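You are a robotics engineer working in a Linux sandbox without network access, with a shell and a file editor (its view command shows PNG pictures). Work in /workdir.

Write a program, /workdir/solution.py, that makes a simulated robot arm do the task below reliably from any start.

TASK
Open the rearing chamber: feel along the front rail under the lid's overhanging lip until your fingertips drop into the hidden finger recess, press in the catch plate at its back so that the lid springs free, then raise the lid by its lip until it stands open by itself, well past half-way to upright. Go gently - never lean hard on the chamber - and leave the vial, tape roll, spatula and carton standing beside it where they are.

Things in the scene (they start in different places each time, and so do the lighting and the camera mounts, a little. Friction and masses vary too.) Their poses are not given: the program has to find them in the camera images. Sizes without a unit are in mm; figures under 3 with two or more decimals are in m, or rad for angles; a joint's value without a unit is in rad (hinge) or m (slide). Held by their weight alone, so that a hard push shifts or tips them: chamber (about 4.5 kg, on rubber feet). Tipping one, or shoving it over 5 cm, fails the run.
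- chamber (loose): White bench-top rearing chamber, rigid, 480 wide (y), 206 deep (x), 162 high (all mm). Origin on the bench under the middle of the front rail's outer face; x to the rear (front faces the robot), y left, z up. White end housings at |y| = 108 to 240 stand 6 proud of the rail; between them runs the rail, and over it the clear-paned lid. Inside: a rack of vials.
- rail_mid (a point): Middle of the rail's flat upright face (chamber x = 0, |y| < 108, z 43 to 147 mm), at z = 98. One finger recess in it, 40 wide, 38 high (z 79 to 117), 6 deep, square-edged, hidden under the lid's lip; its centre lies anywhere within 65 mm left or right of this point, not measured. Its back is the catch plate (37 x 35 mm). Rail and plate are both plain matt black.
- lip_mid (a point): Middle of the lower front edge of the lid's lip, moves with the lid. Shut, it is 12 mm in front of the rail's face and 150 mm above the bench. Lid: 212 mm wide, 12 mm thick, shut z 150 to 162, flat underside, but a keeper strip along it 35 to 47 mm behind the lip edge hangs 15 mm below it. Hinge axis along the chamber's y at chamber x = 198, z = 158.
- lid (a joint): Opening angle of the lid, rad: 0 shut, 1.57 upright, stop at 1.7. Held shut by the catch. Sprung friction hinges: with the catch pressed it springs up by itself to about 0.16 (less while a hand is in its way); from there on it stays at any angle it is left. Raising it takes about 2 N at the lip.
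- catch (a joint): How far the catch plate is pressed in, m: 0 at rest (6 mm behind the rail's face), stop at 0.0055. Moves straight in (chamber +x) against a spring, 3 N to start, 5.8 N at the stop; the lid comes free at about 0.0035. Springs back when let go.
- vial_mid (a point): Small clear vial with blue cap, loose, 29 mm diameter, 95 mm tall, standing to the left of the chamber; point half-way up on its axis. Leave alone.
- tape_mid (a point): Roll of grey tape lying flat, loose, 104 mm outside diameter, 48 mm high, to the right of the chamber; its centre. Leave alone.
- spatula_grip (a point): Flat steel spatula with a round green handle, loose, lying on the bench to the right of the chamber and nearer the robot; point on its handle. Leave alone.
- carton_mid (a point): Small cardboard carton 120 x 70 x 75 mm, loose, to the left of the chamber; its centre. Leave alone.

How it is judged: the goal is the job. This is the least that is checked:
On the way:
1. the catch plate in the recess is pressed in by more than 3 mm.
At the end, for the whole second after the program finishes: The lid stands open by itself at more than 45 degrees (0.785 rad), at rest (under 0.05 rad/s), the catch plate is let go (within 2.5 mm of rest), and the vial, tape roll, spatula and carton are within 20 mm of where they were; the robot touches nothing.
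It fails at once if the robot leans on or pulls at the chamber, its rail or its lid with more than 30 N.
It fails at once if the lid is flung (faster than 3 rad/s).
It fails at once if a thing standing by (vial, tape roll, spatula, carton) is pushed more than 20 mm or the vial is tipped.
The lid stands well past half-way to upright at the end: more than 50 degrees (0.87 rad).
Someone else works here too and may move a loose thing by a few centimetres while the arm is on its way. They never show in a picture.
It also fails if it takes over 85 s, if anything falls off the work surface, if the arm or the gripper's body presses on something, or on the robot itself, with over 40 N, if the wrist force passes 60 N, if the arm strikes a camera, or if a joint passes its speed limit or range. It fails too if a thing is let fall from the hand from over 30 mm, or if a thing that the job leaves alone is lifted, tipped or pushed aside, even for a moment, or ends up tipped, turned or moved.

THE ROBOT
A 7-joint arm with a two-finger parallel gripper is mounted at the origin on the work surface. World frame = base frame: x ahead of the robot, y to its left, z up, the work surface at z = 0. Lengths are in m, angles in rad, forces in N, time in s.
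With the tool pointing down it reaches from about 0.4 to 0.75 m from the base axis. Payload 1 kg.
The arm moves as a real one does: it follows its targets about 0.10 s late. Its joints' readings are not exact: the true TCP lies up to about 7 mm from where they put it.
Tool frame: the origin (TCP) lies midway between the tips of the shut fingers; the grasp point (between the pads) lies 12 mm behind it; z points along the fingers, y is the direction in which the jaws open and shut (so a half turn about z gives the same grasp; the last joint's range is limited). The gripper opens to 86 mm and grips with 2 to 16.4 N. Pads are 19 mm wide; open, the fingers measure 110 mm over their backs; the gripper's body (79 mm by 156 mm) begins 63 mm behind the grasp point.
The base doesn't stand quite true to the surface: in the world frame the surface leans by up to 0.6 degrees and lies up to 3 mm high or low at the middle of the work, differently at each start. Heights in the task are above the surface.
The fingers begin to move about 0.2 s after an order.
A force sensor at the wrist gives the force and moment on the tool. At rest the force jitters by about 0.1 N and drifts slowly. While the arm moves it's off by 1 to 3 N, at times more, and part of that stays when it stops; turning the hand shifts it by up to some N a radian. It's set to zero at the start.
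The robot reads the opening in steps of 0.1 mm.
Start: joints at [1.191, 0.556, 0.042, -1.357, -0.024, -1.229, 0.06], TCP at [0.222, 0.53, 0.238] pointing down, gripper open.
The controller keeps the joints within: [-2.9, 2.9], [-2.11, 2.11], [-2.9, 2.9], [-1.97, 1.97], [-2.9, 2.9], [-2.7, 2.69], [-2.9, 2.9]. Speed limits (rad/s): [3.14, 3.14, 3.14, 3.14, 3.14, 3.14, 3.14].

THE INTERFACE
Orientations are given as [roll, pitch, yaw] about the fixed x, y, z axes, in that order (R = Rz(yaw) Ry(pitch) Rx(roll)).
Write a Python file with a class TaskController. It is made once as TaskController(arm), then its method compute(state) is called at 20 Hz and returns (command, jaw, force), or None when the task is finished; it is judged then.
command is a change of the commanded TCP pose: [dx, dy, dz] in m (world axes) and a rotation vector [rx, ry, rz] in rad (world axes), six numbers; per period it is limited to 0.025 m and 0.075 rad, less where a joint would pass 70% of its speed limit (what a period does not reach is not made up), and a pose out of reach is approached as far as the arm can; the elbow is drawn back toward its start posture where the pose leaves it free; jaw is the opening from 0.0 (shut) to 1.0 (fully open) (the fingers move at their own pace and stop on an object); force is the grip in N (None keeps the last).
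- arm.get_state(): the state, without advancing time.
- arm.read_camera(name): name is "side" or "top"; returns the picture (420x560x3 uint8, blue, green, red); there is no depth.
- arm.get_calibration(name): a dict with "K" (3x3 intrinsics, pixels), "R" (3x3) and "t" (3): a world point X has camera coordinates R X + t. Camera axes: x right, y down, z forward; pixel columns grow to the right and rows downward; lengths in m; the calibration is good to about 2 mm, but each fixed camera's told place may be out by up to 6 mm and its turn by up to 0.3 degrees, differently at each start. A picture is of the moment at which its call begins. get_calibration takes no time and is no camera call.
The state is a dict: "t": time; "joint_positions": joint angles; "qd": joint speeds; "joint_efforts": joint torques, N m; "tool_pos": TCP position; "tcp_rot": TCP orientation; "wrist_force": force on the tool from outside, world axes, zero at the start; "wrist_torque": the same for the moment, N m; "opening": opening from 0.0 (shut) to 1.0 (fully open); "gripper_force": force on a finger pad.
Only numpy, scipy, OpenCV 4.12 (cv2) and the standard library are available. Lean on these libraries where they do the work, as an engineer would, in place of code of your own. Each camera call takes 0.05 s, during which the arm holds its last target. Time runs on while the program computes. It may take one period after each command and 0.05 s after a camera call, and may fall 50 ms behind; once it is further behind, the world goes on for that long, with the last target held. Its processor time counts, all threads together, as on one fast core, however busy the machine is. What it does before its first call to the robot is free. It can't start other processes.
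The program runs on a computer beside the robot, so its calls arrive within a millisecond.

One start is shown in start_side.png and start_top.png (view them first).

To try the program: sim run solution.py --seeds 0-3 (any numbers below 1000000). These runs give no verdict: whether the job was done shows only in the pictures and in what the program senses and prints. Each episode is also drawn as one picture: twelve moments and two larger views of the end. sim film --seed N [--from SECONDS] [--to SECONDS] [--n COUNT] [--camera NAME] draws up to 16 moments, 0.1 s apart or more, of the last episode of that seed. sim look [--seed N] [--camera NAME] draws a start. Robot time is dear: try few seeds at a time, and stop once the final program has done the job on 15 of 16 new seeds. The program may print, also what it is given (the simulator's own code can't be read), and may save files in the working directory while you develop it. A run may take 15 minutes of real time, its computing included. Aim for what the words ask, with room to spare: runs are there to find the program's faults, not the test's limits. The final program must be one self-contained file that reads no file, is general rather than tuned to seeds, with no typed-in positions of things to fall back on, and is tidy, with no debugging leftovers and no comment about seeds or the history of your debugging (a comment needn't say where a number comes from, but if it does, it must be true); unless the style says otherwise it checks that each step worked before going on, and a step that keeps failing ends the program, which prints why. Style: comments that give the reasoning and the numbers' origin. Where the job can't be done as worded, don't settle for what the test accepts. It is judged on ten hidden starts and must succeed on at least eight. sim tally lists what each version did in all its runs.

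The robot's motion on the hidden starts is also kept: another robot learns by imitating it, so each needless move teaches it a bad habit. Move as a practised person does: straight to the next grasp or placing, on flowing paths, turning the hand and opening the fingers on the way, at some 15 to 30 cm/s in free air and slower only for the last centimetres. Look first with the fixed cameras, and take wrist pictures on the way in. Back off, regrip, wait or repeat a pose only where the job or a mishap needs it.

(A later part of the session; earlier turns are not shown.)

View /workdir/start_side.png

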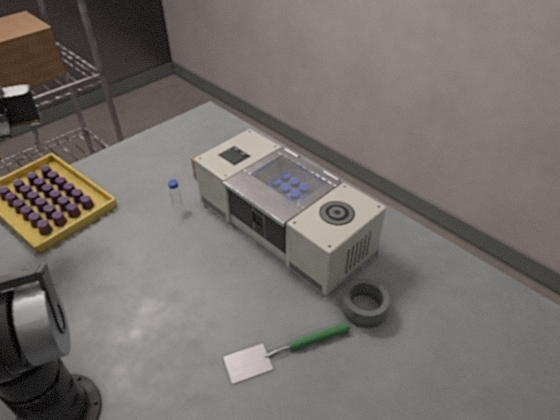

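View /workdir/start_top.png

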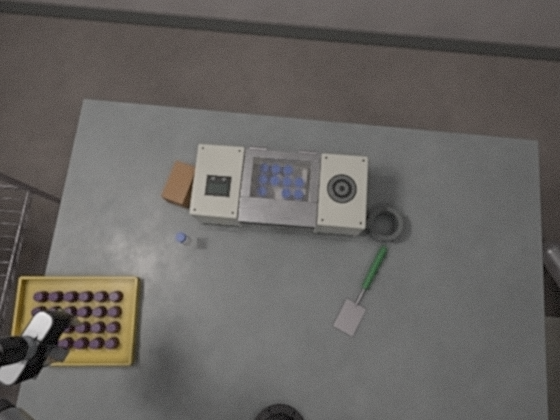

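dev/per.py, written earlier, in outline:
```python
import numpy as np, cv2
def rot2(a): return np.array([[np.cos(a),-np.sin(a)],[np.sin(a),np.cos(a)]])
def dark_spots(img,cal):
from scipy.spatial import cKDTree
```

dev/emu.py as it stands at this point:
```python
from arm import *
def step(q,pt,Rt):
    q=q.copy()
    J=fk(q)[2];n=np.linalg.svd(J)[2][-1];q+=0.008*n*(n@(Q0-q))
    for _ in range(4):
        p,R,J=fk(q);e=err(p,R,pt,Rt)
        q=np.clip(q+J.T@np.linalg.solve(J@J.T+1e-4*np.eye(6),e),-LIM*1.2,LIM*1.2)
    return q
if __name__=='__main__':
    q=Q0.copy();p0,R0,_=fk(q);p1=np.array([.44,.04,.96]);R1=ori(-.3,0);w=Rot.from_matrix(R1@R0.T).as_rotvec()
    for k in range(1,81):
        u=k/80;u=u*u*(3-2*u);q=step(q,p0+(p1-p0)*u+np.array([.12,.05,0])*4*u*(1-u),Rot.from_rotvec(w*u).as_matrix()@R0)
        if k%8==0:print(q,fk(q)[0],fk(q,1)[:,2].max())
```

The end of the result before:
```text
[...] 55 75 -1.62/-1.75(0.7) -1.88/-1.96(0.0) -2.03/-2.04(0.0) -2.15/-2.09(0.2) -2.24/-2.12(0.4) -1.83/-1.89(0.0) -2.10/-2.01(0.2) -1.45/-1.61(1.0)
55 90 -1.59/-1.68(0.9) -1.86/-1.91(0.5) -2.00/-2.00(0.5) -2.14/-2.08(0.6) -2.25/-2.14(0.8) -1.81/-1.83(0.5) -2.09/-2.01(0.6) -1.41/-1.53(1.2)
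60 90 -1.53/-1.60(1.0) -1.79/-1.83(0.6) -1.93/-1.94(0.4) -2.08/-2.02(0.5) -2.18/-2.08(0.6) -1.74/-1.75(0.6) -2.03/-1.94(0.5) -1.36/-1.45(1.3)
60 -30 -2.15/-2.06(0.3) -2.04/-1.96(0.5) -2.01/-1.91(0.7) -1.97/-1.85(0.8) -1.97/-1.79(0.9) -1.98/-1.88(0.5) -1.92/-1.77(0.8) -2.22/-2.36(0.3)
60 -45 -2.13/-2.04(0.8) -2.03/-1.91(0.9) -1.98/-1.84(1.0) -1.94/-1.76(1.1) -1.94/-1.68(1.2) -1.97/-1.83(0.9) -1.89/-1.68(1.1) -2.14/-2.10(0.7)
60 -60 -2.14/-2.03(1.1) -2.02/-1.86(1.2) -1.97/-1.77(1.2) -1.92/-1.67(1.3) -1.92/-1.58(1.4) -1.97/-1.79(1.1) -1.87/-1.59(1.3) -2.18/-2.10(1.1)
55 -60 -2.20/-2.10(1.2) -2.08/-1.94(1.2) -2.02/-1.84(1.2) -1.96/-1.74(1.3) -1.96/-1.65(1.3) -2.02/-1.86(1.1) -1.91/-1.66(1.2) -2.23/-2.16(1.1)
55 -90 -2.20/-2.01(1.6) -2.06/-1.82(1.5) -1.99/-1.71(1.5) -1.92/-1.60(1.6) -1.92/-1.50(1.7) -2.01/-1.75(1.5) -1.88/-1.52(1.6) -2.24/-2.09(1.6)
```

```bash
cd /workdir/dev; cat > vial.py <<'E'
from per import *
import pickle
for i in range(10):
    d=pickle.load(open(f'g{i}.pkl','rb'));c=d['topc'];I=d['top'][0].astype(int)
    o,yaw=fit(dark_spots(d['top'][0],c)[0])[:2]
    s=''
    for m,z in(((I[...,0]-I[...,2]>35),.095),((I[...,1]-I[...,2]>25)&(I[...,1]-I[...,0]>20),.01)):
      v,u=np.nonzero(m);H=c['K']@np.c_[c['R'][:,:2],c['R'][:,2]*z+c['t']];p=np.linalg.solve(H,[u,v,u*0+1.]);p=((p[:2]/p[2]).T-o)@rot2(yaw)
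      p=p[(abs(p[:,1])>.15)&(abs(p[:,1])<.45)&(abs(p[:,0])<.3)];s+=str(np.median(p,0).round(3))
    print(o.round(3),round(yaw,2),s)
E
python3 vial.py
cat > r3.py <<'E'
from emu import *
import sys
B,PH=float(sys.argv[1]),float(sys.argv[2])
hand=np.array([[x,y,z] for x in(-.03,.025) for y in(-.078,0,.078) for z in(-.088,-.13,-.17)]+[[-.055,0,-.085],[0,0,0]]+[[x,y,z] for x,y in((.04,0),(-.04,0),(0,.04),(0,-.04)) for z in(-.22,-.27,-.31)])
def trial(x,y,yaw,side):
    Rz=Rot.from_euler('z',yaw).as_matrix();O=np.array([x,y,0]);W=lambda *v:O+Rz@np.array(v)
    R1=ori(yaw,B,PH*side);q=Q0.copy();p0,R0,_=fk(q);w=Rot.from_matrix(R1@R0.T).as_rotvec()
    p3=W(-.025,side*.083,.098);p2=p3+Rz@[-.04,0,.12];p1=p0+(p3-p0)*[.6,.3,0];m=0;N=50;vz=9;ch=9;dq=0
    for k in range(1,N+1):
        u=k/N;u=u*u*(3-2*u);p=(1-u)**3*p0+3*u*(1-u)**2*p1+3*u*u*(1-u)*p2+u**3*p3
        R=Rot.from_rotvec(w*u).as_matrix()@R0;qq=q;q=step(q,p,R);m=min(m,q[3]);dq=max(dq,abs(q-qq).max())
        h=(p+hand@R.T-O)@Rz
        vz=min(vz,np.hypot(np.hypot(h[:,0]+.04,h[:,1]-.29)-.015,np.maximum(h[:,2]-.095,0)).min())
        ch=min(ch,np.max([-.012-h[:,0],abs(h[:,1])-.24,h[:,2]-.162],0).min())
    m2=0;s6=9;qa=q.copy()
    for yy in np.linspace(.083,-.07,12):
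        q=step(q,W(-.008,yy*side,.098),R1);m2=min(m2,q[3]);s6=min(s6,abs(q[5]))
    return f'{m:.2f}/{m2:.2f} q6 {s6:.1f} vial {vz:.3f} ch {ch:.3f} dq {dq:.2f} rot {np.linalg.norm(w):.1f} {qa.round(1)}'
for x in(.57,):
  for y,yaw in[(0,-.3),(0,-.2),(0,-.1),(0,0),(0,.1),(0,.3),(.08,0),(.08,.14),(-.08,-.2)]:
    for s in(1,-1):print(x,y,yaw,s,trial(x,y,yaw,s))
E
python3 r3.py 58 65
```

```text
[ 0.608 -0.042] -0.3 [-0.037  0.295][-0.087 -0.332]
[0.592 0.09 ] 0.27 [-0.065  0.302][-0.082 -0.316]
[ 0.59  -0.037] -0.25 [-0.047  0.278][-0.076 -0.321]
[0.614 0.002] -0.26 [-0.069  0.3  ][-0.067 -0.32 ]
[ 0.574 -0.051] 0.05 [-0.064  0.288][-0.089 -0.316]
[0.609 0.054] -0.14 [-0.067  0.286][-0.079 -0.306]
[ 0.597 -0.03 ] -0.07 [-0.053  0.297][-0.093 -0.302]
[0.6   0.069] -0.16 [-0.038  0.27 ][-0.069 -0.321]
[ 0.59  -0.042] -0.19 [-0.068  0.294][-0.09 -0.29]
[ 0.621 -0.036] 0.17 [-0.036  0.304][-0.078 -0.327]
0.57 0 -0.3 1 -1.60/-1.74 q6 0.6 vial 0.047 ch 0.013 dq 0.04 rot 1.6 [ 1.   1.3 -0.7 -1.4 -0.5 -1.1  1. ]
0.57 0 -0.3 -1 -2.01/-2.06 q6 1.2 vial 0.242 ch 0.013 dq 0.10 rot 2.1 [-0.6  0.9 -0.2 -2.   1.7 -1.3 -1.6]
0.57 0 -0.2 1 -1.69/-1.82 q6 0.4 vial 0.047 ch 0.013 dq 0.04 rot 1.5 [ 1.1  1.3 -0.7 -1.5 -0.6 -0.9  1. ]
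0.57 0 -0.2 -1 -1.96/-2.01 q6 1.2 vial 0.219 ch 0.013 dq 0.10 rot 2.0 [-0.7  0.9 -0.1 -1.9  1.5 -1.3 -1.5]
0.57 0 -0.1 1 -1.78/-1.88 q6 0.2 vial 0.047 ch 0.013 dq 0.04 rot 1.5 [ 1.1  1.4 -0.8 -1.6 -0.6 -0.7  1. ]
0.57 0 -0.1 -1 -1.92/-1.95 q6 1.2 vial 0.197 ch 0.013 dq 0.09 rot 1.9 [-0.7  1.  -0.1 -1.8  1.4 -1.3 -1.4]
0.57 0 0 1 -1.87/-1.94 q6 0.0 vial 0.047 ch 0.013 dq 0.05 rot 1.4 [ 1.2  1.4 -0.8 -1.8 -0.6 -0.6  1.1]
0.57 0 0 -1 -1.87/-1.89 q6 1.2 vial 0.175 ch 0.013 dq 0.09 rot 1.9 [-0.7  1.  -0.1 -1.7  1.3 -1.3 -1.3]
0.57 0 0.1 1 -1.96/-1.99 q6 0.0 vial 0.047 ch 0.013 dq 0.06 rot 1.4 [ 1.3  1.5 -0.9 -1.9 -0.6 -0.4  1.1]
0.57 0 0.1 -1 -1.83/-1.83 q6 1.2 vial 0.155 ch 0.013 dq 0.09 rot 1.8 [-0.7  1.  -0.  -1.6  1.2 -1.4 -1.2]
0.57 0 0.3 1 -2.13/-2.06 q6 0.1 vial 0.047 ch 0.013 dq 0.10 rot 1.3 [ 1.4  1.7 -1.1 -2.  -0.4  0.1  0.9]
0.57 0 0.3 -1 -1.75/-1.69 q6 1.3 vial 0.132 ch 0.013 dq 0.08 rot 1.7 [-0.7  1.1  0.  -1.3  1.1 -1.5 -1.1]
0.57 0.08 0 1 -1.71/-1.85 q6 0.3 vial 0.047 ch 0.013 dq 0.04 rot 1.4 [ 1.2  1.3 -0.7 -1.6 -0.6 -0.8  1. ]
0.57 0.08 0 -1 -1.87/-1.97 q6 1.1 vial 0.190 ch 0.013 dq 0.08 rot 1.9 [-0.6  0.9 -0.1 -1.8  1.5 -1.3 -1.4]
0.57 0.08 0.14 1 -1.85/-1.93 q6 0.0 vial 0.047 ch 0.013 dq 0.05 rot 1.4 [ 1.3  1.4 -0.8 -1.7 -0.7 -0.6  1.1]
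0.57 0.08 0.14 -1 -1.81/-1.89 q6 1.1 vial 0.162 ch 0.013 dq 0.08 rot 1.8 [-0.6  1.  -0.  -1.7  1.3 -1.3 -1.3]
0.57 -0.08 -0.2 1 -1.82/-1.89 q6 0.2 vial 0.047 ch 0.013 dq 0.05 rot 1.5 [ 1.   1.4 -0.8 -1.7 -0.6 -0.7  1. ]
0.57 -0.08 -0.2 -1 -1.95/-1.90 q6 1.2 vial 0.207 ch 0.013 dq 0.10 rot 2.0 [-0.8  1.  -0.1 -1.7  1.4 -1.4 -1.4]
```

```bash
cd /workdir; cat > solution.py <<'E'
import cv2
import numpy as np
from scipy.spatial import cKDTree
from scipy.spatial.transform import Rotation

PERIOD = 0.05
LAG = 0.135
TOP_Z = 0.162
SCREWS = np.array([[x, y] for x in (0.008, 0.186) for y in (-0.226, -0.122, 0.122, 0.226)])
HINGE = np.array([0.198, 0.0, 0.158])
LIP = np.array([-0.012, 0.0, 0.150]) - HINGE
LEAN = np.radians(58)
SWING = np.radians(60)
EDGE = np.array([0.0095, 0.0, 0.0])
FEEL_Z = 0.0955


class StepFailed(Exception):
    pass


def rot2(a):
    return np.array([[np.cos(a), -np.sin(a)], [np.sin(a), np.cos(a)]])


def ease(u):
    u = np.clip(u, 0.0, 1.0)
    return u * u * (3 - 2 * u)


def bezier(points, u):
    points = np.array(points)
    while len(points) > 1:
        points = (1 - u) * points[:-1] + u * points[1:]
    return points[0]


def dark_spots(image, cal):
    grey = np.log(cv2.cvtColor(image, cv2.COLOR_BGR2GRAY).astype(np.float32) + 10)
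    s = cv2.GaussianBlur(grey, (0, 0), 0.8)
    ring = cv2.circle(np.zeros((7, 7), np.uint8), (3, 3), 3, 1, 1)
    spot = (s == cv2.erode(s, np.ones((3, 3), np.uint8))) & (cv2.erode(s, ring) - s > 0.03)
    v, u = np.array(np.nonzero(spot[1:-1, 1:-1])) + 1
    du = 0.5 * (s[v, u - 1] - s[v, u + 1]) / (s[v, u - 1] + s[v, u + 1] - 2 * s[v, u] + 1e-6)
    dv = 0.5 * (s[v - 1, u] - s[v + 1, u]) / (s[v - 1, u] + s[v + 1, u] - 2 * s[v, u] + 1e-6)
    plane = cal["K"] @ np.c_[cal["R"][:, :2], cal["R"][:, 2] * TOP_Z + cal["t"]]
    p = np.linalg.solve(plane, np.array([u + du, v + dv, np.ones(len(u))]))
    p = (p[:2] / p[2]).T
    return p[(p[:, 0] > 0.3) & (np.hypot(*p.T) < 1.1)]


def find_chamber(image, cal):
    spots = dark_spots(image, cal)
    step = spots[None] - spots[:, None]
    length = np.linalg.norm(step, axis=2)
    i, j = np.nonzero((abs(length - 0.178) < 0.006) & (step[..., 0] > 0.7 * length))
    if not len(i):
        return None
    turns = rot2(np.arctan2(step[i, j, 1], step[i, j, 0]))
    guesses = spots[i][:, None, None] + np.einsum("abn,ksb->nksa", turns, SCREWS - SCREWS[:4, None])
    tree = cKDTree(spots)
    miss, index = tree.query(guesses.reshape(-1, 8, 2))
    best = np.argmin(np.minimum(miss, 0.012).sum(1))
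    miss, index = miss[best], index[best]
    for gate in (0.012, 0.005):
        if (miss < gate).sum() < 5:
            return None
        model, seen = SCREWS[miss < gate], spots[index[miss < gate]]
        m = (seen - seen.mean(0)).T @ (model - model.mean(0))
        yaw = np.arctan2(m[1, 0] - m[0, 1], m[0, 0] + m[1, 1])
        origin = seen.mean(0) - rot2(yaw) @ model.mean(0)
        miss, index = tree.query(origin + SCREWS @ rot2(yaw).T)
    return np.r_[origin, yaw] if (miss < 0.003).sum() >= 6 else None


class TaskController:
    def __init__(self, arm):
        self.arm = arm
        self.steps = self.job()
        self.sent = []
        self.zero = np.zeros(3)

    def compute(self, state):
        self.state = state
        try:
            command = next(self.steps, None)
        except StepFailed as why:
            print("Stopped:", why)
            return None
        return None if command is None else (command, 0.0, 12.0)

    @property
    def t(self):
        return self.state["t"]

    @property
    def axes(self):
        return Rotation.from_euler("z", self.chamber[2])

    def to_world(self, p):
        return self.axes.apply(p) + np.r_[self.chamber[:2], 0.0]

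    def to_chamber(self, p):
        return self.axes.inv().apply(p - np.r_[self.chamber[:2], 0.0])

    def hand_pose(self):
        turn = Rotation.from_euler("xyz", self.state["tcp_rot"])
        return self.state["tool_pos"] + turn.apply(EDGE), turn

    @property
    def tip(self):
        return self.to_chamber(self.hand_pose()[0])

    @property
    def push(self):
        return self.axes.inv().apply(self.zero - self.state["wrist_force"])

    def posture(self):
        return (self.axes * Rotation.from_euler("x", -self.side * SWING)
                * Rotation.from_euler("xyz", [np.pi, LEAN - np.pi / 2, 0.0]))

    def look(self):
        pose = find_chamber(self.arm.read_camera("top"), self.arm.get_calibration("top"))
        self.state = self.arm.get_state()
        return pose

    def command(self, point, turn, trim=0.0):
        tcp = point - turn.apply(EDGE)
        self.sent = self.sent[-7:] + [(self.t, tcp, turn)]
        if trim and len(self.sent) > 4:
            times, places, turns = zip(*self.sent)
            due = self.t - LAG
            error = np.array([np.interp(due, times, c) for c in np.transpose(places)]) - self.state["tool_pos"]
            k = np.argmin(abs(np.array(times) - due))
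            twist = turns[k] * self.hand_pose()[1].inv()
            self.tcp = self.tcp - trim * error
            self.turn = Rotation.from_rotvec(-trim * twist.as_rotvec()) * self.turn
        move, spin = tcp - self.tcp, (turn * self.turn.inv()).as_rotvec()
        share = 1 / max(1.0, np.linalg.norm(move) / 0.0245, np.linalg.norm(spin) / 0.074)
        self.tcp = self.tcp + share * move
        self.turn = Rotation.from_rotvec(share * spin) * self.turn
        return share * np.r_[move, spin]

    def go(self, target, trim=0.0):
        self.target = np.array(target, float)
        return self.command(self.to_world(target), self.posture(), trim)

    def job(self):
        self.tcp, self.turn = self.state["tool_pos"].copy(), self.hand_pose()[1]
        self.chamber = self.look()
        self.side = 1 if self.chamber[2] - np.arctan2(self.chamber[1], self.chamber[0]) < -0.04 else -1
        yield from self.travel()
        yield from self.touch()
        yield from self.feel()
        yield from self.press()
        yield from self.lift()

    def travel(self):
        self.phase = "travel"
        start, turn = self.hand_pose()
        goal = np.array([-0.028, self.side * 0.083, FEEL_Z])
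        duration = 0.6 + np.linalg.norm(self.to_world(goal) - start) / 0.25
        t0 = self.t
        while self.t - t0 < duration:
            u = ease((self.t + PERIOD - t0) / duration)
            end = self.to_world(goal)
            path = [start, start + (end - start) * [0.6, 0.3, 0.0], self.to_world(goal + [-0.04, 0, 0.11]), end]
            spin = (self.posture() * turn.inv()).as_rotvec()
            yield self.command(bezier(path, u), Rotation.from_rotvec(u * spin) * turn, 0.12)
        self.target = goal
        print(self.chamber, self.look(), self.side)

    def touch(self):
        self.phase = "touch"
        samples = []
        while self.target[0] < -0.016:
            yield self.go(self.target + [0.03 * PERIOD, 0, 0], 0.12)
            samples.append(self.state["wrist_force"])
        self.zero = np.mean(samples[-4:], 0)
        while self.push[0] < 5:
            if self.target[0] > 0.03:
                raise StepFailed("no rail")
            yield self.go(self.target + [(0.012 if self.push[0] < 2 else 0.004) * PERIOD, 0, 0])
        for _ in range(5):
            yield self.go(self.target)
        self.rail = self.tip[0]

    def feel(self):
        self.phase = "feel"
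        while True:
            if self.side * self.target[1] < -0.085 or abs(self.push[1]) > 11:
                raise StepFailed("no recess")
            if self.tip[0] - self.rail > 0.003:
                break
            yield self.go(self.target + np.array([0.0012 * (5 - self.push[0]), -self.side * 0.02, 0]) * PERIOD)

    def press(self):
        self.phase = "press"
        for k in range(50):
            dy = -self.side * 0.02 if k < 10 and abs(self.push[1]) < 7 else 0
            yield self.go(self.target + np.array([0.0015 * (9 - self.push[0]), dy, 0]) * PERIOD)
        if self.tip[0] - self.rail < 0.0095:
            raise StepFailed("shallow")

    def lift(self):
        self.phase = "out"
        a = self.target.copy()
        b = np.r_[self.rail - 0.008, a[1:]]
        for k in range(1, 13):
            yield self.go(a + (b - a) * ease(k / 12))
E
cat > dev/wrap.py <<'E'

import pickle as _pk
_Base=TaskController
class TaskController(_Base):
    def __init__(s,arm):
        s.log=[];s.ims=[];s.phase='';s.target=np.zeros(3);super().__init__(arm)
    def compute(s,st):
        r=super().compute(st)
        if getattr(s,'chamber',None) is not None:
            s.log.append(dict(s.state,phase=s.phase,tip=s.tip,push=s.push,target=np.array(s.target),chamber=s.chamber.copy(),cmd=None if r is None else r[0]))
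        if r is None:
            for n in('top','side'): s.ims.append((s.arm.read_camera(n),s.arm.get_calibration(n)))
            name='%d'%(abs(s.ims[0][1]['t'][0])*1e6%10000)
            print('log',name,'chamber',s.log[0]['chamber'].round(3),'end',np.round(find_chamber(*s.ims[0]) if find_chamber(*s.ims[0]) is not None else 0,4))
            _pk.dump((s.log,s.ims),open(f'/workdir/dev/L{name}.pkl','wb'))
        return r
E
cat > dev/run.sh <<'E'
cd /workdir; cat solution.py dev/wrap.py > dev/logged.py; sim run dev/logged.py --seeds $1
E
cat > dev/p.py <<'E'
import pickle,sys,numpy as np
np.set_printoptions(precision=1,suppress=True,linewidth=220,floatmode='fixed')
log,_=pickle.load(open(f'/workdir/dev/L{sys.argv[1]}.pkl','rb'))
a,b,n=[float(x) for x in sys.argv[2:5]]
for l in [l for l in log if a<=l['t']<=b][::int(n)]: print('%.2f'%l['t'],l['phase'],l['target']*1e3,l['tip']*1e3,l['push'],' '.join('%.2f'%q for q in l['joint_positions'][3:6]))
E
sh dev/run.sh 4
```

```text
seed 4: ran (13.1 s)
  peaks (forces smoothed over 0.04 s; joint_speed as a share of its limit): {'wrist_N': 11.59, 'joint_speed': 0.2}
  printed:
    [ 0.61395101  0.00151202 -0.25628503] [ 0.61401139  0.00154144 -0.25606025] 1
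    log 4545 chamber [ 0.614  0.002 -0.256] end [ 0.614   0.0015 -0.256 ]
seed 4 drawn, picture: /workdir/pics/film_13_4.png
1 run
```

```bash
cd /workdir; python3 dev/p.py 4545 2 20 1
```

View /workdir/pics/film_13_4.png

```text
2.00 travel [0.0 0.0 0.0] [-112.4  153.7  178.5] [-0.1 -0.1 -1.6] -1.59 -0.51 -0.92
2.05 travel [0.0 0.0 0.0] [-103.5  145.1  174.0] [ 0.3 -1.5 -1.1] -1.59 -0.53 -0.90
2.10 travel [0.0 0.0 0.0] [-95.3 136.9 169.3] [ 0.2 -0.3 -1.1] -1.59 -0.54 -0.89
2.15 travel [0.0 0.0 0.0] [-88.3 128.2 164.0] [ 1.2 -2.1 -0.6] -1.59 -0.55 -0.88
2.20 travel [0.0 0.0 0.0] [-82.2 119.4 158.5] [ 0.3 -0.3 -0.5] -1.59 -0.55 -0.87
2.25 travel [0.0 0.0 0.0] [-75.7 112.4 153.4] [0.4 0.7 0.1] -1.58 -0.56 -0.87
2.30 travel [0.0 0.0 0.0] [-69.3 107.1 148.8] [ 0.0 -1.3  0.3] -1.57 -0.57 -0.87
2.35 travel [0.0 0.0 0.0] [-63.6 102.6 144.2] [-1.0 -0.9  0.4] -1.57 -0.57 -0.87
2.40 travel [0.0 0.0 0.0] [-58.2  99.0 139.4] [-0.3 -0.5  1.3] -1.56 -0.58 -0.87
2.45 travel [0.0 0.0 0.0] [-53.1  96.2 134.4] [-0.4 -0.8 -0.3] -1.54 -0.58 -0.87
2.50 travel [0.0 0.0 0.0] [-48.8  93.3 129.8] [-0.6  0.1  0.4] -1.53 -0.59 -0.87
2.55 travel [0.0 0.0 0.0] [-45.2  90.7 125.4] [ 0.4 -0.4  0.4] -1.52 -0.59 -0.88
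2.60 travel [0.0 0.0 0.0] [-41.8  88.6 121.1] [ 0.5 -0.3  0.2] -1.51 -0.59 -0.89
2.65 travel [0.0 0.0 0.0] [-39.0  86.8 117.0] [ 0.0 -0.6 -0.8] -1.49 -0.59 -0.89
2.70 travel [0.0 0.0 0.0] [-36.5  85.4 113.1] [-0.4 -0.5  0.6] -1.48 -0.59 -0.90
2.75 travel [0.0 0.0 0.0] [-34.4  84.4 109.4] [ 0.4 -0.9 -0.2] -1.47 -0.59 -0.92
2.80 travel [0.0 0.0 0.0] [-32.6  83.7 106.2] [ 0.7 -0.5  0.5] -1.46 -0.60 -0.93
2.85 travel [0.0 0.0 0.0] [-31.0  82.9 103.6] [-0.1 -1.3  0.6] -1.45 -0.60 -0.94
2.90 travel [0.0 0.0 0.0] [-29.6  82.1 102.0] [ 0.1 -1.5 -0.3] -1.43 -0.60 -0.95
2.95 travel [0.0 0.0 0.0] [-28.2  81.5 101.1] [ 0.4 -2.0  0.3] -1.43 -0.60 -0.96
3.00 travel [0.0 0.0 0.0] [-27.0  81.2 100.8] [ 0.2 -1.5  0.7] -1.42 -0.60 -0.97
3.05 travel [0.0 0.0 0.0] [-26.0  80.9 100.8] [ 0.0 -0.8  0.6] -1.41 -0.60 -0.97
3.15 touch [-26.5  83.0  95.5] [-25.9  81.6  99.1] [ 0.0 -1.2 -0.1] -1.41 -0.61 -0.98
3.20 touch [-25.0  83.0  95.5] [-26.5  82.1  98.3] [-0.1 -1.0  0.4] -1.41 -0.61 -0.98
3.25 touch [-23.5  83.0  95.5] [-26.4  82.9  98.1] [ 0.3 -1.3  0.2] -1.40 -0.61 -0.99
3.30 touch [-22.0  83.0  95.5] [-25.5  83.8  97.2] [-0.2 -1.5 -0.3] -1.40 -0.62 -0.99
3.35 touch [-20.5  83.0  95.5] [-24.3  83.6  96.3] [-0.2 -1.8 -0.0] -1.40 -0.62 -0.99
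3.40 touch [-19.0  83.0  95.5] [-22.9  82.9  95.9] [-0.3 -1.3  0.1] -1.40 -0.62 -0.99
3.45 touch [-17.5  83.0  95.5] [-21.4  82.3  95.6] [-0.9 -0.9  0.0] -1.39 -0.63 -0.99
3.50 touch [-16.0  83.0  95.5] [-19.9  82.1  95.1] [ 0.1 -1.2  0.1] -1.39 -0.63 -0.99
3.55 touch [-15.4  83.0  95.5] [-18.6  82.0  94.6] [0.3 0.1 0.1] -1.39 -0.63 -1.00
3.60 touch [-14.8  83.0  95.5] [-17.2  82.2  94.2] [ 0.1 -0.6  0.0] -1.38 -0.64 -1.00
3.65 touch [-14.2  83.0  95.5] [-16.0  82.1  93.9] [ 0.4 -0.3  0.7] -1.38 -0.64 -1.00
3.70 touch [-13.6  83.0  95.5] [-15.4  81.8  93.7] [0.4 0.0 0.3] -1.38 -0.64 -1.00
3.75 touch [-13.0  83.0  95.5] [-14.8  82.0  94.1] [ 0.3  0.1 -0.1] -1.38 -0.65 -1.00
3.80 touch [-12.4  83.0  95.5] [-14.0  82.6  94.7] [0.4 0.1 0.0] -1.38 -0.65 -1.00
3.85 touch [-11.8  83.0  95.5] [-13.4  83.0  95.1] [ 0.6 -0.0 -0.2] -1.38 -0.65 -1.00
3.90 touch [-11.2  83.0  95.5] [-12.8  83.2  95.3] [0.7 0.0 0.4] -1.38 -0.66 -1.01
3.95 touch [-10.6  83.0  95.5] [-12.2  83.2  95.5] [0.7 0.1 0.3] -1.38 -0.66 -1.01
4.00 touch [-10.0  83.0  95.5] [-11.6  83.2  95.7] [0.4 0.4 0.3] -1.38 -0.66 -1.01
4.05 touch [-9.4 83.0 95.5] [-10.9  83.2  95.8] [0.5 0.1 0.5] -1.37 -0.66 -1.01
4.10 touch [-8.8 83.0 95.5] [-10.3  83.2  95.8] [0.4 0.1 0.5] -1.37 -0.67 -1.01
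4.15 touch [-8.2 83.0 95.5] [-9.7 83.3 95.9] [0.5 0.4 0.2] -1.37 -0.67 -1.01
4.20 touch [-7.6 83.0 95.5] [-9.1 83.3 95.9] [0.4 0.2 0.2] -1.37 -0.67 -1.01
4.25 touch [-7.0 83.0 95.5] [-8.5 83.3 95.9] [0.4 0.2 0.4] -1.37 -0.68 -1.01
4.30 touch [-6.4 83.0 95.5] [-7.9 83.3 95.9] [0.3 0.1 0.7] -1.37 -0.68 -1.01
4.35 touch [-5.8 83.0 95.5] [-7.3 83.3 96.0] [0.5 0.2 0.4] -1.37 -0.68 -1.02
4.40 touch [-5.2 83.0 95.5] [-6.7 83.3 96.0] [ 0.4  0.2 -0.0] -1.37 -0.68 -1.02
4.45 touch [-4.6 83.0 95.5] [-6.1 83.3 96.0] [0.4 0.2 0.1] -1.37 -0.69 -1.02
4.50 touch [-4.0 83.0 95.5] [-5.5 83.3 96.0] [ 0.4 -0.0  0.3] -1.37 -0.69 -1.02
4.55 touch [-3.4 83.0 95.5] [-4.9 83.3 96.0] [ 0.4 -0.2  0.4] -1.36 -0.69 -1.02
4.60 touch [-2.8 83.0 95.5] [-4.3 83.3 96.0] [ 0.5 -0.0  0.4] -1.36 -0.69 -1.02
4.65 touch [-2.2 83.0 95.5] [-3.7 83.3 96.0] [ 0.2 -0.1  0.2] -1.36 -0.69 -1.02
4.70 touch [-1.6 83.0 95.5] [-3.1 83.3 96.0] [0.1 0.1 0.1] -1.36 -0.70 -1.02
4.75 touch [-1.0 83.0 95.5] [-2.5 83.3 96.0] [ 0.1  0.1 -0.1] -1.36 -0.70 -1.03
4.80 touch [-0.4 83.0 95.5] [-1.9 83.3 96.0] [ 0.2  0.3 -0.2] -1.36 -0.70 -1.03
4.85 touch [ 0.2 83.0 95.5] [-1.3 83.3 96.0] [ 0.2 -0.2 -0.3] -1.36 -0.70 -1.03
4.90 touch [ 0.8 83.0 95.5] [-0.7 83.3 96.0] [ 0.2 -0.0  0.2] -1.36 -0.71 -1.03
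4.95 touch [ 1.4 83.0 95.5] [-0.1 83.3 96.0] [ 0.6 -0.1  0.1] -1.36 -0.71 -1.03
5.00 touch [ 2.0 83.0 95.5] [ 0.5 83.3 96.0] [ 0.5 -0.1  0.1] -1.35 -0.71 -1.03
5.05 touch [ 2.6 83.0 95.5] [ 1.1 83.3 96.0] [ 0.4 -0.3  0.4] -1.35 -0.71 -1.03
5.10 touch [ 3.2 83.0 95.5] [ 1.7 83.3 96.0] [ 0.4 -0.4  0.3] -1.35 -0.71 -1.03
5.15 touch [ 3.8 83.0 95.5] [ 2.3 83.3 96.0] [ 0.6 -0.5  0.2] -1.35 -0.72 -1.03
5.20 touch [ 4.4 83.0 95.5] [ 2.7 83.2 95.9] [ 1.6 -0.5 -0.1] -1.35 -0.72 -1.04
5.25 touch [ 4.6 83.0 95.5] [ 2.8 83.2 96.0] [ 2.3 -0.5 -0.3] -1.35 -0.72 -1.04
5.30 touch [ 4.8 83.0 95.5] [ 2.9 83.2 95.9] [ 3.8 -0.9 -1.0] -1.35 -0.72 -1.04
5.35 touch [ 4.8 83.0 95.5] [ 3.0 83.2 95.9] [ 5.1 -1.0 -1.4] -1.35 -0.72 -1.04
5.40 touch [ 4.8 83.0 95.5] [ 3.0 83.2 95.9] [ 5.9 -1.1 -1.6] -1.35 -0.72 -1.04
5.45 touch [ 4.8 83.0 95.5] [ 3.1 83.2 95.9] [ 6.6 -1.3 -1.7] -1.35 -0.72 -1.04
5.50 touch [ 4.8 83.0 95.5] [ 3.1 83.2 95.9] [ 6.6 -1.0 -1.8] -1.35 -0.73 -1.04
5.55 touch [ 4.8 83.0 95.5] [ 3.1 83.2 95.9] [ 6.7 -0.9 -1.8] -1.35 -0.73 -1.04
5.60 feel [ 4.7 82.0 95.5] [ 3.1 83.2 95.9] [ 6.8 -1.0 -1.8] -1.35 -0.73 -1.05
5.65 feel [ 4.6 81.0 95.5] [ 3.1 83.2 95.9] [ 6.9 -0.8 -1.6] -1.35 -0.73 -1.05
5.70 feel [ 4.4 80.0 95.5] [ 3.1 83.2 95.9] [ 7.4 -0.4 -1.7] -1.35 -0.73 -1.05
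5.75 feel [ 4.3 79.0 95.5] [ 3.1 83.2 96.0] [ 8.0 -0.6 -1.0] -1.35 -0.73 -1.05
5.80 feel [ 4.1 78.0 95.5] [ 3.1 83.2 96.0] [ 8.0 -1.2 -0.9] -1.35 -0.73 -1.04
5.85 feel [ 3.9 77.0 95.5] [ 3.1 83.2 96.0] [ 8.3 -1.8 -1.0] -1.35 -0.74 -1.04
5.90 feel [ 3.7 76.0 95.5] [ 3.1 83.1 96.0] [ 8.3 -2.5 -1.3] -1.36 -0.74 -1.04
5.95 feel [ 3.5 75.0 95.5] [ 3.1 83.1 95.9] [ 8.4 -3.2 -1.2] -1.36 -0.74 -1.04
6.00 feel [ 3.3 74.0 95.5] [ 3.1 83.1 95.9] [ 8.2 -3.8 -1.4] -1.36 -0.74 -1.03
6.05 feel [ 3.1 73.0 95.5] [ 3.1 83.1 95.9] [ 8.2 -4.7 -1.5] -1.37 -0.75 -1.03
6.10 feel [ 2.9 72.0 95.5] [ 3.1 83.0 95.9] [ 8.4 -5.5 -1.6] -1.37 -0.75 -1.03
6.15 feel [ 2.7 71.0 95.5] [ 3.1 83.0 95.9] [ 8.2 -6.0 -1.5] -1.37 -0.75 -1.03
6.20 feel [ 2.5 70.0 95.5] [ 3.1 82.9 95.9] [ 8.2 -6.7 -2.0] -1.37 -0.75 -1.02
6.25 feel [ 2.3 69.0 95.5] [ 3.1 82.9 95.9] [ 8.3 -7.0 -2.0] -1.38 -0.75 -1.02
6.30 feel [ 2.1 68.0 95.5] [ 3.1 82.8 95.8] [ 8.3 -7.6 -2.3] -1.38 -0.76 -1.02
6.35 feel [ 1.9 67.0 95.5] [ 3.1 82.7 95.8] [ 8.4 -8.0 -2.2] -1.38 -0.76 -1.01
6.40 feel [ 1.8 66.0 95.5] [ 3.1 82.3 95.7] [ 6.4 -7.1 -1.6] -1.39 -0.76 -1.01
6.45 feel [ 1.9 65.0 95.5] [ 2.9 79.9 95.6] [ 4.0 -3.9  0.6] -1.39 -0.76 -1.01
6.50 feel [ 1.9 64.0 95.5] [ 3.0 75.8 95.6] [ 4.6 -4.1  0.2] -1.40 -0.76 -1.01
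6.55 feel [ 1.9 63.0 95.5] [ 3.1 73.6 95.3] [ 5.3 -4.9 -0.8] -1.40 -0.77 -1.01
6.60 feel [ 2.0 62.0 95.5] [ 3.0 73.6 95.4] [ 3.9 -3.8 -0.1] -1.40 -0.77 -1.00
6.65 feel [ 1.9 61.0 95.5] [ 3.1 73.4 95.3] [ 5.6 -5.6 -1.2] -1.40 -0.77 -1.00
6.70 feel [ 1.9 60.0 95.5] [ 3.1 73.4 95.3] [ 5.9 -6.1 -0.9] -1.41 -0.77 -1.00
6.75 feel [ 1.8 59.0 95.5] [ 3.1 73.2 95.3] [ 5.9 -6.3 -0.9] -1.41 -0.77 -1.00
6.80 feel [ 1.8 58.0 95.5] [ 3.0 72.0 95.2] [ 4.7 -5.1  0.4] -1.41 -0.78 -0.99
6.85 feel [ 1.9 57.0 95.5] [ 3.1 69.2 95.2] [ 4.3 -4.1  0.1] -1.42 -0.78 -0.99
6.90 feel [ 1.9 56.0 95.5] [ 3.1 67.2 95.1] [ 4.5 -4.7 -0.4] -1.42 -0.78 -0.99
6.95 feel [ 1.9 55.0 95.5] [ 3.1 66.8 95.1] [ 4.4 -4.6 -0.6] -1.42 -0.78 -0.99
7.00 feel [ 2.0 54.0 95.5] [ 3.1 66.8 95.0] [ 4.7 -5.0 -0.7] -1.42 -0.78 -0.99
7.05 feel [ 1.9 53.0 95.5] [ 3.2 66.6 95.0] [ 5.8 -6.1 -1.2] -1.43 -0.78 -0.98
7.10 feel [ 1.9 52.0 95.5] [ 3.1 66.1 94.9] [ 5.0 -5.0 -0.4] -1.43 -0.79 -0.98
7.15 feel [ 2.0 51.0 95.5] [ 3.1 64.2 94.9] [ 3.5 -3.3  0.2] -1.43 -0.79 -0.98
7.20 feel [ 2.0 50.0 95.5] [ 3.1 61.7 94.8] [ 4.5 -3.7 -0.2] -1.44 -0.79 -0.98
7.25 feel [ 2.0 49.0 95.5] [ 3.2 60.6 94.7] [ 5.0 -4.7 -0.7] -1.44 -0.79 -0.98
7.30 feel [ 2.1 48.0 95.5] [ 3.2 60.6 94.6] [ 4.0 -4.5 -0.8] -1.44 -0.79 -0.97
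7.35 feel [ 2.1 47.0 95.5] [ 3.2 60.5 94.6] [ 5.5 -5.9 -1.5] -1.44 -0.80 -0.97
7.40 feel [ 2.0 46.0 95.5] [ 3.2 60.4 94.6] [ 5.6 -6.2 -1.4] -1.45 -0.80 -0.97
7.45 feel [ 2.1 45.0 95.5] [ 3.2 59.6 94.5] [ 4.3 -4.6 -0.4] -1.45 -0.80 -0.97
7.50 feel [ 2.1 44.0 95.5] [ 3.1 57.0 94.3] [ 3.7 -2.9 -0.4] -1.45 -0.80 -0.97
7.55 feel [ 2.2 43.0 95.5] [ 3.2 54.4 94.1] [ 3.8 -3.4 -0.7] -1.46 -0.80 -0.96
7.60 feel [ 2.4 42.0 95.5] [ 3.1 53.1 94.0] [ 2.2 -2.7 -0.4] -1.46 -0.80 -0.96
7.65 feel [ 2.6 41.0 95.5] [ 2.8 50.5 94.2] [ 0.8 -1.5 -0.5] -1.46 -0.81 -0.96
7.70 feel [ 2.9 40.0 95.5] [ 3.0 46.5 94.4] [-0.3 -0.4 -0.0] -1.47 -0.81 -0.96
7.75 feel [ 3.2 39.0 95.5] [ 3.2 43.2 94.7] [ 1.3 -0.6  0.1] -1.47 -0.81 -0.96
7.80 feel [ 3.4 38.0 95.5] [ 3.3 42.4 94.7] [ 2.0 -1.8  0.0] -1.48 -0.81 -0.95
7.85 feel [ 3.5 37.0 95.5] [ 3.2 42.5 94.7] [ 1.8 -1.8 -0.1] -1.48 -0.81 -0.95
7.90 feel [ 3.6 36.0 95.5] [ 3.4 42.2 94.6] [ 3.3 -4.1 -0.6] -1.48 -0.81 -0.95
7.95 feel [ 3.7 35.0 95.5] [ 3.5 42.1 94.6] [ 4.3 -5.0 -0.6] -1.48 -0.82 -0.95
8.00 feel [ 3.8 34.0 95.5] [ 3.4 41.6 94.6] [ 3.8 -4.4 -0.3] -1.48 -0.82 -0.94
8.05 feel [ 3.8 33.0 95.5] [ 3.5 40.0 94.5] [ 3.5 -3.7 -0.4] -1.49 -0.82 -0.94
8.10 feel [ 3.9 32.0 95.5] [ 3.6 38.6 94.4] [ 3.8 -3.3  0.3] -1.49 -0.82 -0.94
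8.15 feel [ 4.1 31.0 95.5] [ 3.7 37.4 94.6] [ 1.6 -1.4  0.8] -1.49 -0.82 -0.94
8.20 feel [ 4.4 30.0 95.5] [ 4.1 34.1 96.0] [0.1 0.7 0.1] -1.50 -0.83 -0.94
8.25 feel [ 4.7 29.0 95.5] [ 4.8 30.6 96.8] [-0.1  0.1 -0.6] -1.50 -0.83 -0.94
8.30 feel [ 5.0 28.0 95.5] [ 5.3 28.3 97.1] [ 0.1  0.1 -0.4] -1.50 -0.83 -0.93
8.35 feel [ 5.3 27.0 95.5] [ 5.4 27.9 96.8] [ 0.5 -0.0  0.1] -1.50 -0.83 -0.93
8.40 feel [ 5.5 26.0 95.5] [ 5.5 28.2 96.3] [ 0.8 -0.3  0.3] -1.50 -0.83 -0.93
8.45 feel [ 5.8 25.0 95.5] [ 5.6 27.9 96.1] [ 0.8 -0.3  0.0] -1.51 -0.83 -0.93
8.50 feel [ 6.0 24.0 95.5] [ 5.8 26.9 96.1] [1.0 0.0 0.2] -1.51 -0.84 -0.92
8.55 feel [ 6.3 23.0 95.5] [ 6.0 25.8 95.9] [0.8 0.1 0.4] -1.51 -0.84 -0.92
8.60 press [ 6.9 22.0 95.5] [ 6.2 24.8 96.0] [0.5 0.4 0.6] -1.51 -0.84 -0.92
8.65 press [ 7.6 21.0 95.5] [ 6.4 23.9 96.1] [0.2 0.1 0.2] -1.51 -0.84 -0.92
8.70 press [ 8.2 20.0 95.5] [ 6.8 23.1 96.1] [ 0.3 -0.1  0.2] -1.52 -0.84 -0.92
8.75 press [ 8.9 19.0 95.5] [ 7.4 22.3 96.1] [ 0.4 -0.2  0.5] -1.52 -0.85 -0.91
8.80 press [ 9.6 18.0 95.5] [ 8.0 21.3 96.0] [ 0.0 -0.3  0.0] -1.52 -0.85 -0.91
8.85 press [10.2 17.0 95.5] [ 8.6 20.2 96.0] [ 0.6 -0.2  0.2] -1.52 -0.85 -0.91
8.90 press [10.8 16.0 95.5] [ 9.3 19.1 96.1] [ 0.4 -0.7 -0.0] -1.52 -0.85 -0.91
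8.95 press [11.2 15.0 95.5] [ 9.6 18.7 95.9] [ 3.5 -2.5 -1.4] -1.52 -0.85 -0.91
9.00 press [11.6 14.0 95.5] [ 9.6 18.7 95.9] [ 4.0 -2.2 -1.5] -1.52 -0.85 -0.91
9.05 press [11.9 13.0 95.5] [10.2 18.6 95.9] [ 5.3 -3.3 -2.7] -1.52 -0.86 -0.91
9.10 press [12.2 13.0 95.5] [11.1 18.5 95.8] [ 4.6 -4.3 -2.8] -1.52 -0.86 -0.90
9.15 press [12.5 13.0 95.5] [11.7 18.3 95.7] [ 4.8 -4.9 -2.6] -1.52 -0.86 -0.90
9.20 press [12.8 13.0 95.5] [11.8 17.8 95.5] [ 5.5 -4.8 -2.3] -1.52 -0.86 -0.90
9.25 press [13.1 13.0 95.5] [12.1 17.6 95.5] [ 5.0 -4.8 -1.7] -1.52 -0.86 -0.90
9.30 press [13.4 13.0 95.5] [12.5 17.5 95.5] [ 5.1 -5.3 -1.4] -1.52 -0.86 -0.90
9.35 press [13.7 13.0 95.5] [12.7 17.4 95.5] [ 5.5 -5.2 -1.4] -1.52 -0.86 -0.90
9.40 press [13.9 13.0 95.5] [12.9 17.1 95.4] [ 5.5 -5.4 -0.9] -1.52 -0.86 -0.90
9.45 press [14.2 13.0 95.5] [13.1 16.8 95.4] [ 5.2 -5.4 -0.7] -1.52 -0.86 -0.90
9.50 press [14.5 13.0 95.5] [13.3 16.4 95.4] [ 5.4 -5.3 -0.5] -1.52 -0.87 -0.90
9.55 press [14.8 13.0 95.5] [13.6 16.2 95.4] [ 5.3 -5.7 -0.5] -1.52 -0.87 -0.90
9.60 press [15.0 13.0 95.5] [13.8 16.1 95.4] [ 5.7 -5.8 -0.1] -1.52 -0.87 -0.90
9.65 press [15.3 13.0 95.5] [14.0 15.8 95.4] [ 5.6 -5.7 -0.1] -1.52 -0.87 -0.90
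9.70 press [15.5 13.0 95.5] [14.2 15.5 95.5] [ 5.9 -6.0 -0.0] -1.52 -0.87 -0.90
9.75 press [15.7 13.0 95.5] [14.4 15.2 95.5] [ 5.8 -6.1  0.1] -1.52 -0.87 -0.90
9.80 press [16.0 13.0 95.5] [14.5 15.1 95.5] [ 5.8 -5.9 -0.3] -1.52 -0.87 -0.90
9.85 press [16.2 13.0 95.5] [14.7 15.1 95.4] [ 5.9 -6.1 -0.3] -1.52 -0.87 -0.90
9.90 press [16.4 13.0 95.5] [14.7 15.0 95.4] [ 6.4 -6.0 -0.3] -1.52 -0.87 -0.90
9.95 press [16.6 13.0 95.5] [14.9 14.9 95.4] [ 6.1 -5.8 -0.3] -1.52 -0.87 -0.90
10.00 press [16.8 13.0 95.5] [15.1 14.9 95.4] [ 6.2 -6.0 -0.5] -1.52 -0.87 -0.90
10.05 press [17.0 13.0 95.5] [15.3 14.9 95.4] [ 6.6 -6.1 -0.3] -1.52 -0.87 -0.90
10.10 press [17.2 13.0 95.5] [15.4 14.9 95.4] [ 6.8 -6.6 -0.5] -1.52 -0.87 -0.90
10.15 press [17.3 13.0 95.5] [15.4 14.9 95.4] [ 7.2 -6.4 -0.5] -1.52 -0.87 -0.90
10.20 press [17.4 13.0 95.5] [15.4 14.9 95.4] [ 7.5 -6.8 -0.8] -1.52 -0.87 -0.90
10.25 press [17.5 13.0 95.5] [15.5 14.9 95.4] [ 7.8 -6.8 -0.9] -1.52 -0.87 -0.90
10.30 press [17.6 13.0 95.5] [15.5 14.9 95.4] [ 8.1 -6.8 -0.9] -1.52 -0.87 -0.90
10.35 press [17.6 13.0 95.5] [15.5 14.9 95.4] [ 8.2 -6.9 -0.9] -1.52 -0.87 -0.90
10.40 press [17.7 13.0 95.5] [15.5 14.9 95.4] [ 8.5 -7.1 -1.1] -1.52 -0.88 -0.90
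10.45 press [17.7 13.0 95.5] [15.5 14.9 95.4] [ 8.6 -6.8 -1.1] -1.52 -0.88 -0.90
10.50 press [17.7 13.0 95.5] [15.5 14.9 95.4] [ 8.7 -6.7 -1.1] -1.52 -0.88 -0.90
10.55 press [17.8 13.0 95.5] [15.5 14.9 95.4] [ 8.7 -6.9 -1.3] -1.52 -0.88 -0.90
10.60 press [17.8 13.0 95.5] [15.5 14.8 95.4] [ 8.7 -6.8 -1.2] -1.52 -0.88 -0.90
10.65 press [17.8 13.0 95.5] [15.5 14.9 95.4] [ 8.9 -6.8 -1.2] -1.52 -0.88 -0.90
10.70 press [17.8 13.0 95.5] [15.5 14.9 95.4] [ 8.9 -6.9 -1.3] -1.52 -0.88 -0.90
10.75 press [17.8 13.0 95.5] [15.6 14.9 95.4] [ 9.0 -6.9 -1.2] -1.52 -0.88 -0.90
10.80 press [17.8 13.0 95.5] [15.5 14.9 95.4] [ 9.0 -6.7 -1.3] -1.52 -0.88 -0.91
10.85 press [17.8 13.0 95.5] [15.6 14.9 95.4] [ 9.2 -6.9 -1.2] -1.52 -0.88 -0.91
10.90 press [17.8 13.0 95.5] [15.6 14.9 95.4] [ 9.3 -6.8 -1.3] -1.52 -0.88 -0.91
10.95 press [17.7 13.0 95.5] [15.6 14.9 95.4] [ 9.2 -6.7 -1.3] -1.52 -0.88 -0.91
11.00 press [17.7 13.0 95.5] [15.6 14.9 95.4] [ 9.1 -6.7 -1.1] -1.52 -0.88 -0.91
11.05 press [17.7 13.0 95.5] [15.6 14.9 95.4] [ 9.3 -6.7 -1.2] -1.52 -0.88 -0.91
11.10 out [17.3 13.0 95.5] [15.6 14.9 95.4] [ 9.3 -6.6 -1.1] -1.52 -0.88 -0.91
11.15 out [16.0 13.0 95.5] [15.6 14.9 95.4] [ 9.3 -6.5 -1.1] -1.52 -0.88 -0.91
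11.20 out [14.2 13.0 95.5] [15.6 14.9 95.4] [ 9.1 -6.2 -0.7] -1.52 -0.88 -0.91
11.25 out [11.8 13.0 95.5] [15.5 14.9 95.5] [ 8.9 -5.9 -0.3] -1.52 -0.88 -0.91
11.30 out [ 9.2 13.0 95.5] [15.5 14.9 95.5] [ 8.3 -6.4  0.0] -1.52 -0.88 -0.91
11.35 out [ 6.4 13.0 95.5] [15.1 14.8 95.6] [ 5.4 -6.0  1.7] -1.53 -0.88 -0.90
11.40 out [ 3.6 13.0 95.5] [13.0 13.4 96.0] [ 4.7 -5.1  1.4] -1.53 -0.88 -0.90
11.45 out [ 0.9 13.0 95.5] [10.4 11.8 96.4] [ 3.1 -3.7  1.1] -1.54 -0.88 -0.91
11.50 out [-1.4 13.0 95.5] [ 8.2  9.9 97.6] [-0.9 -0.3  0.4] -1.55 -0.89 -0.91
11.55 out [-3.2 13.0 95.5] [ 5.6  7.9 98.0] [0.5 0.1 0.3] -1.55 -0.88 -0.91
11.60 out [-4.5 13.0 95.5] [ 3.0  7.7 97.7] [0.4 0.6 0.4] -1.56 -0.89 -0.91
11.65 out [-4.9 13.0 95.5] [ 0.3  9.4 97.1] [ 0.2 -0.2  0.6] -1.57 -0.88 -0.90
11.70 out [-4.9 13.0 95.5] [-1.6 11.3 97.0] [ 0.6 -0.5  0.7] -1.57 -0.89 -0.90
```

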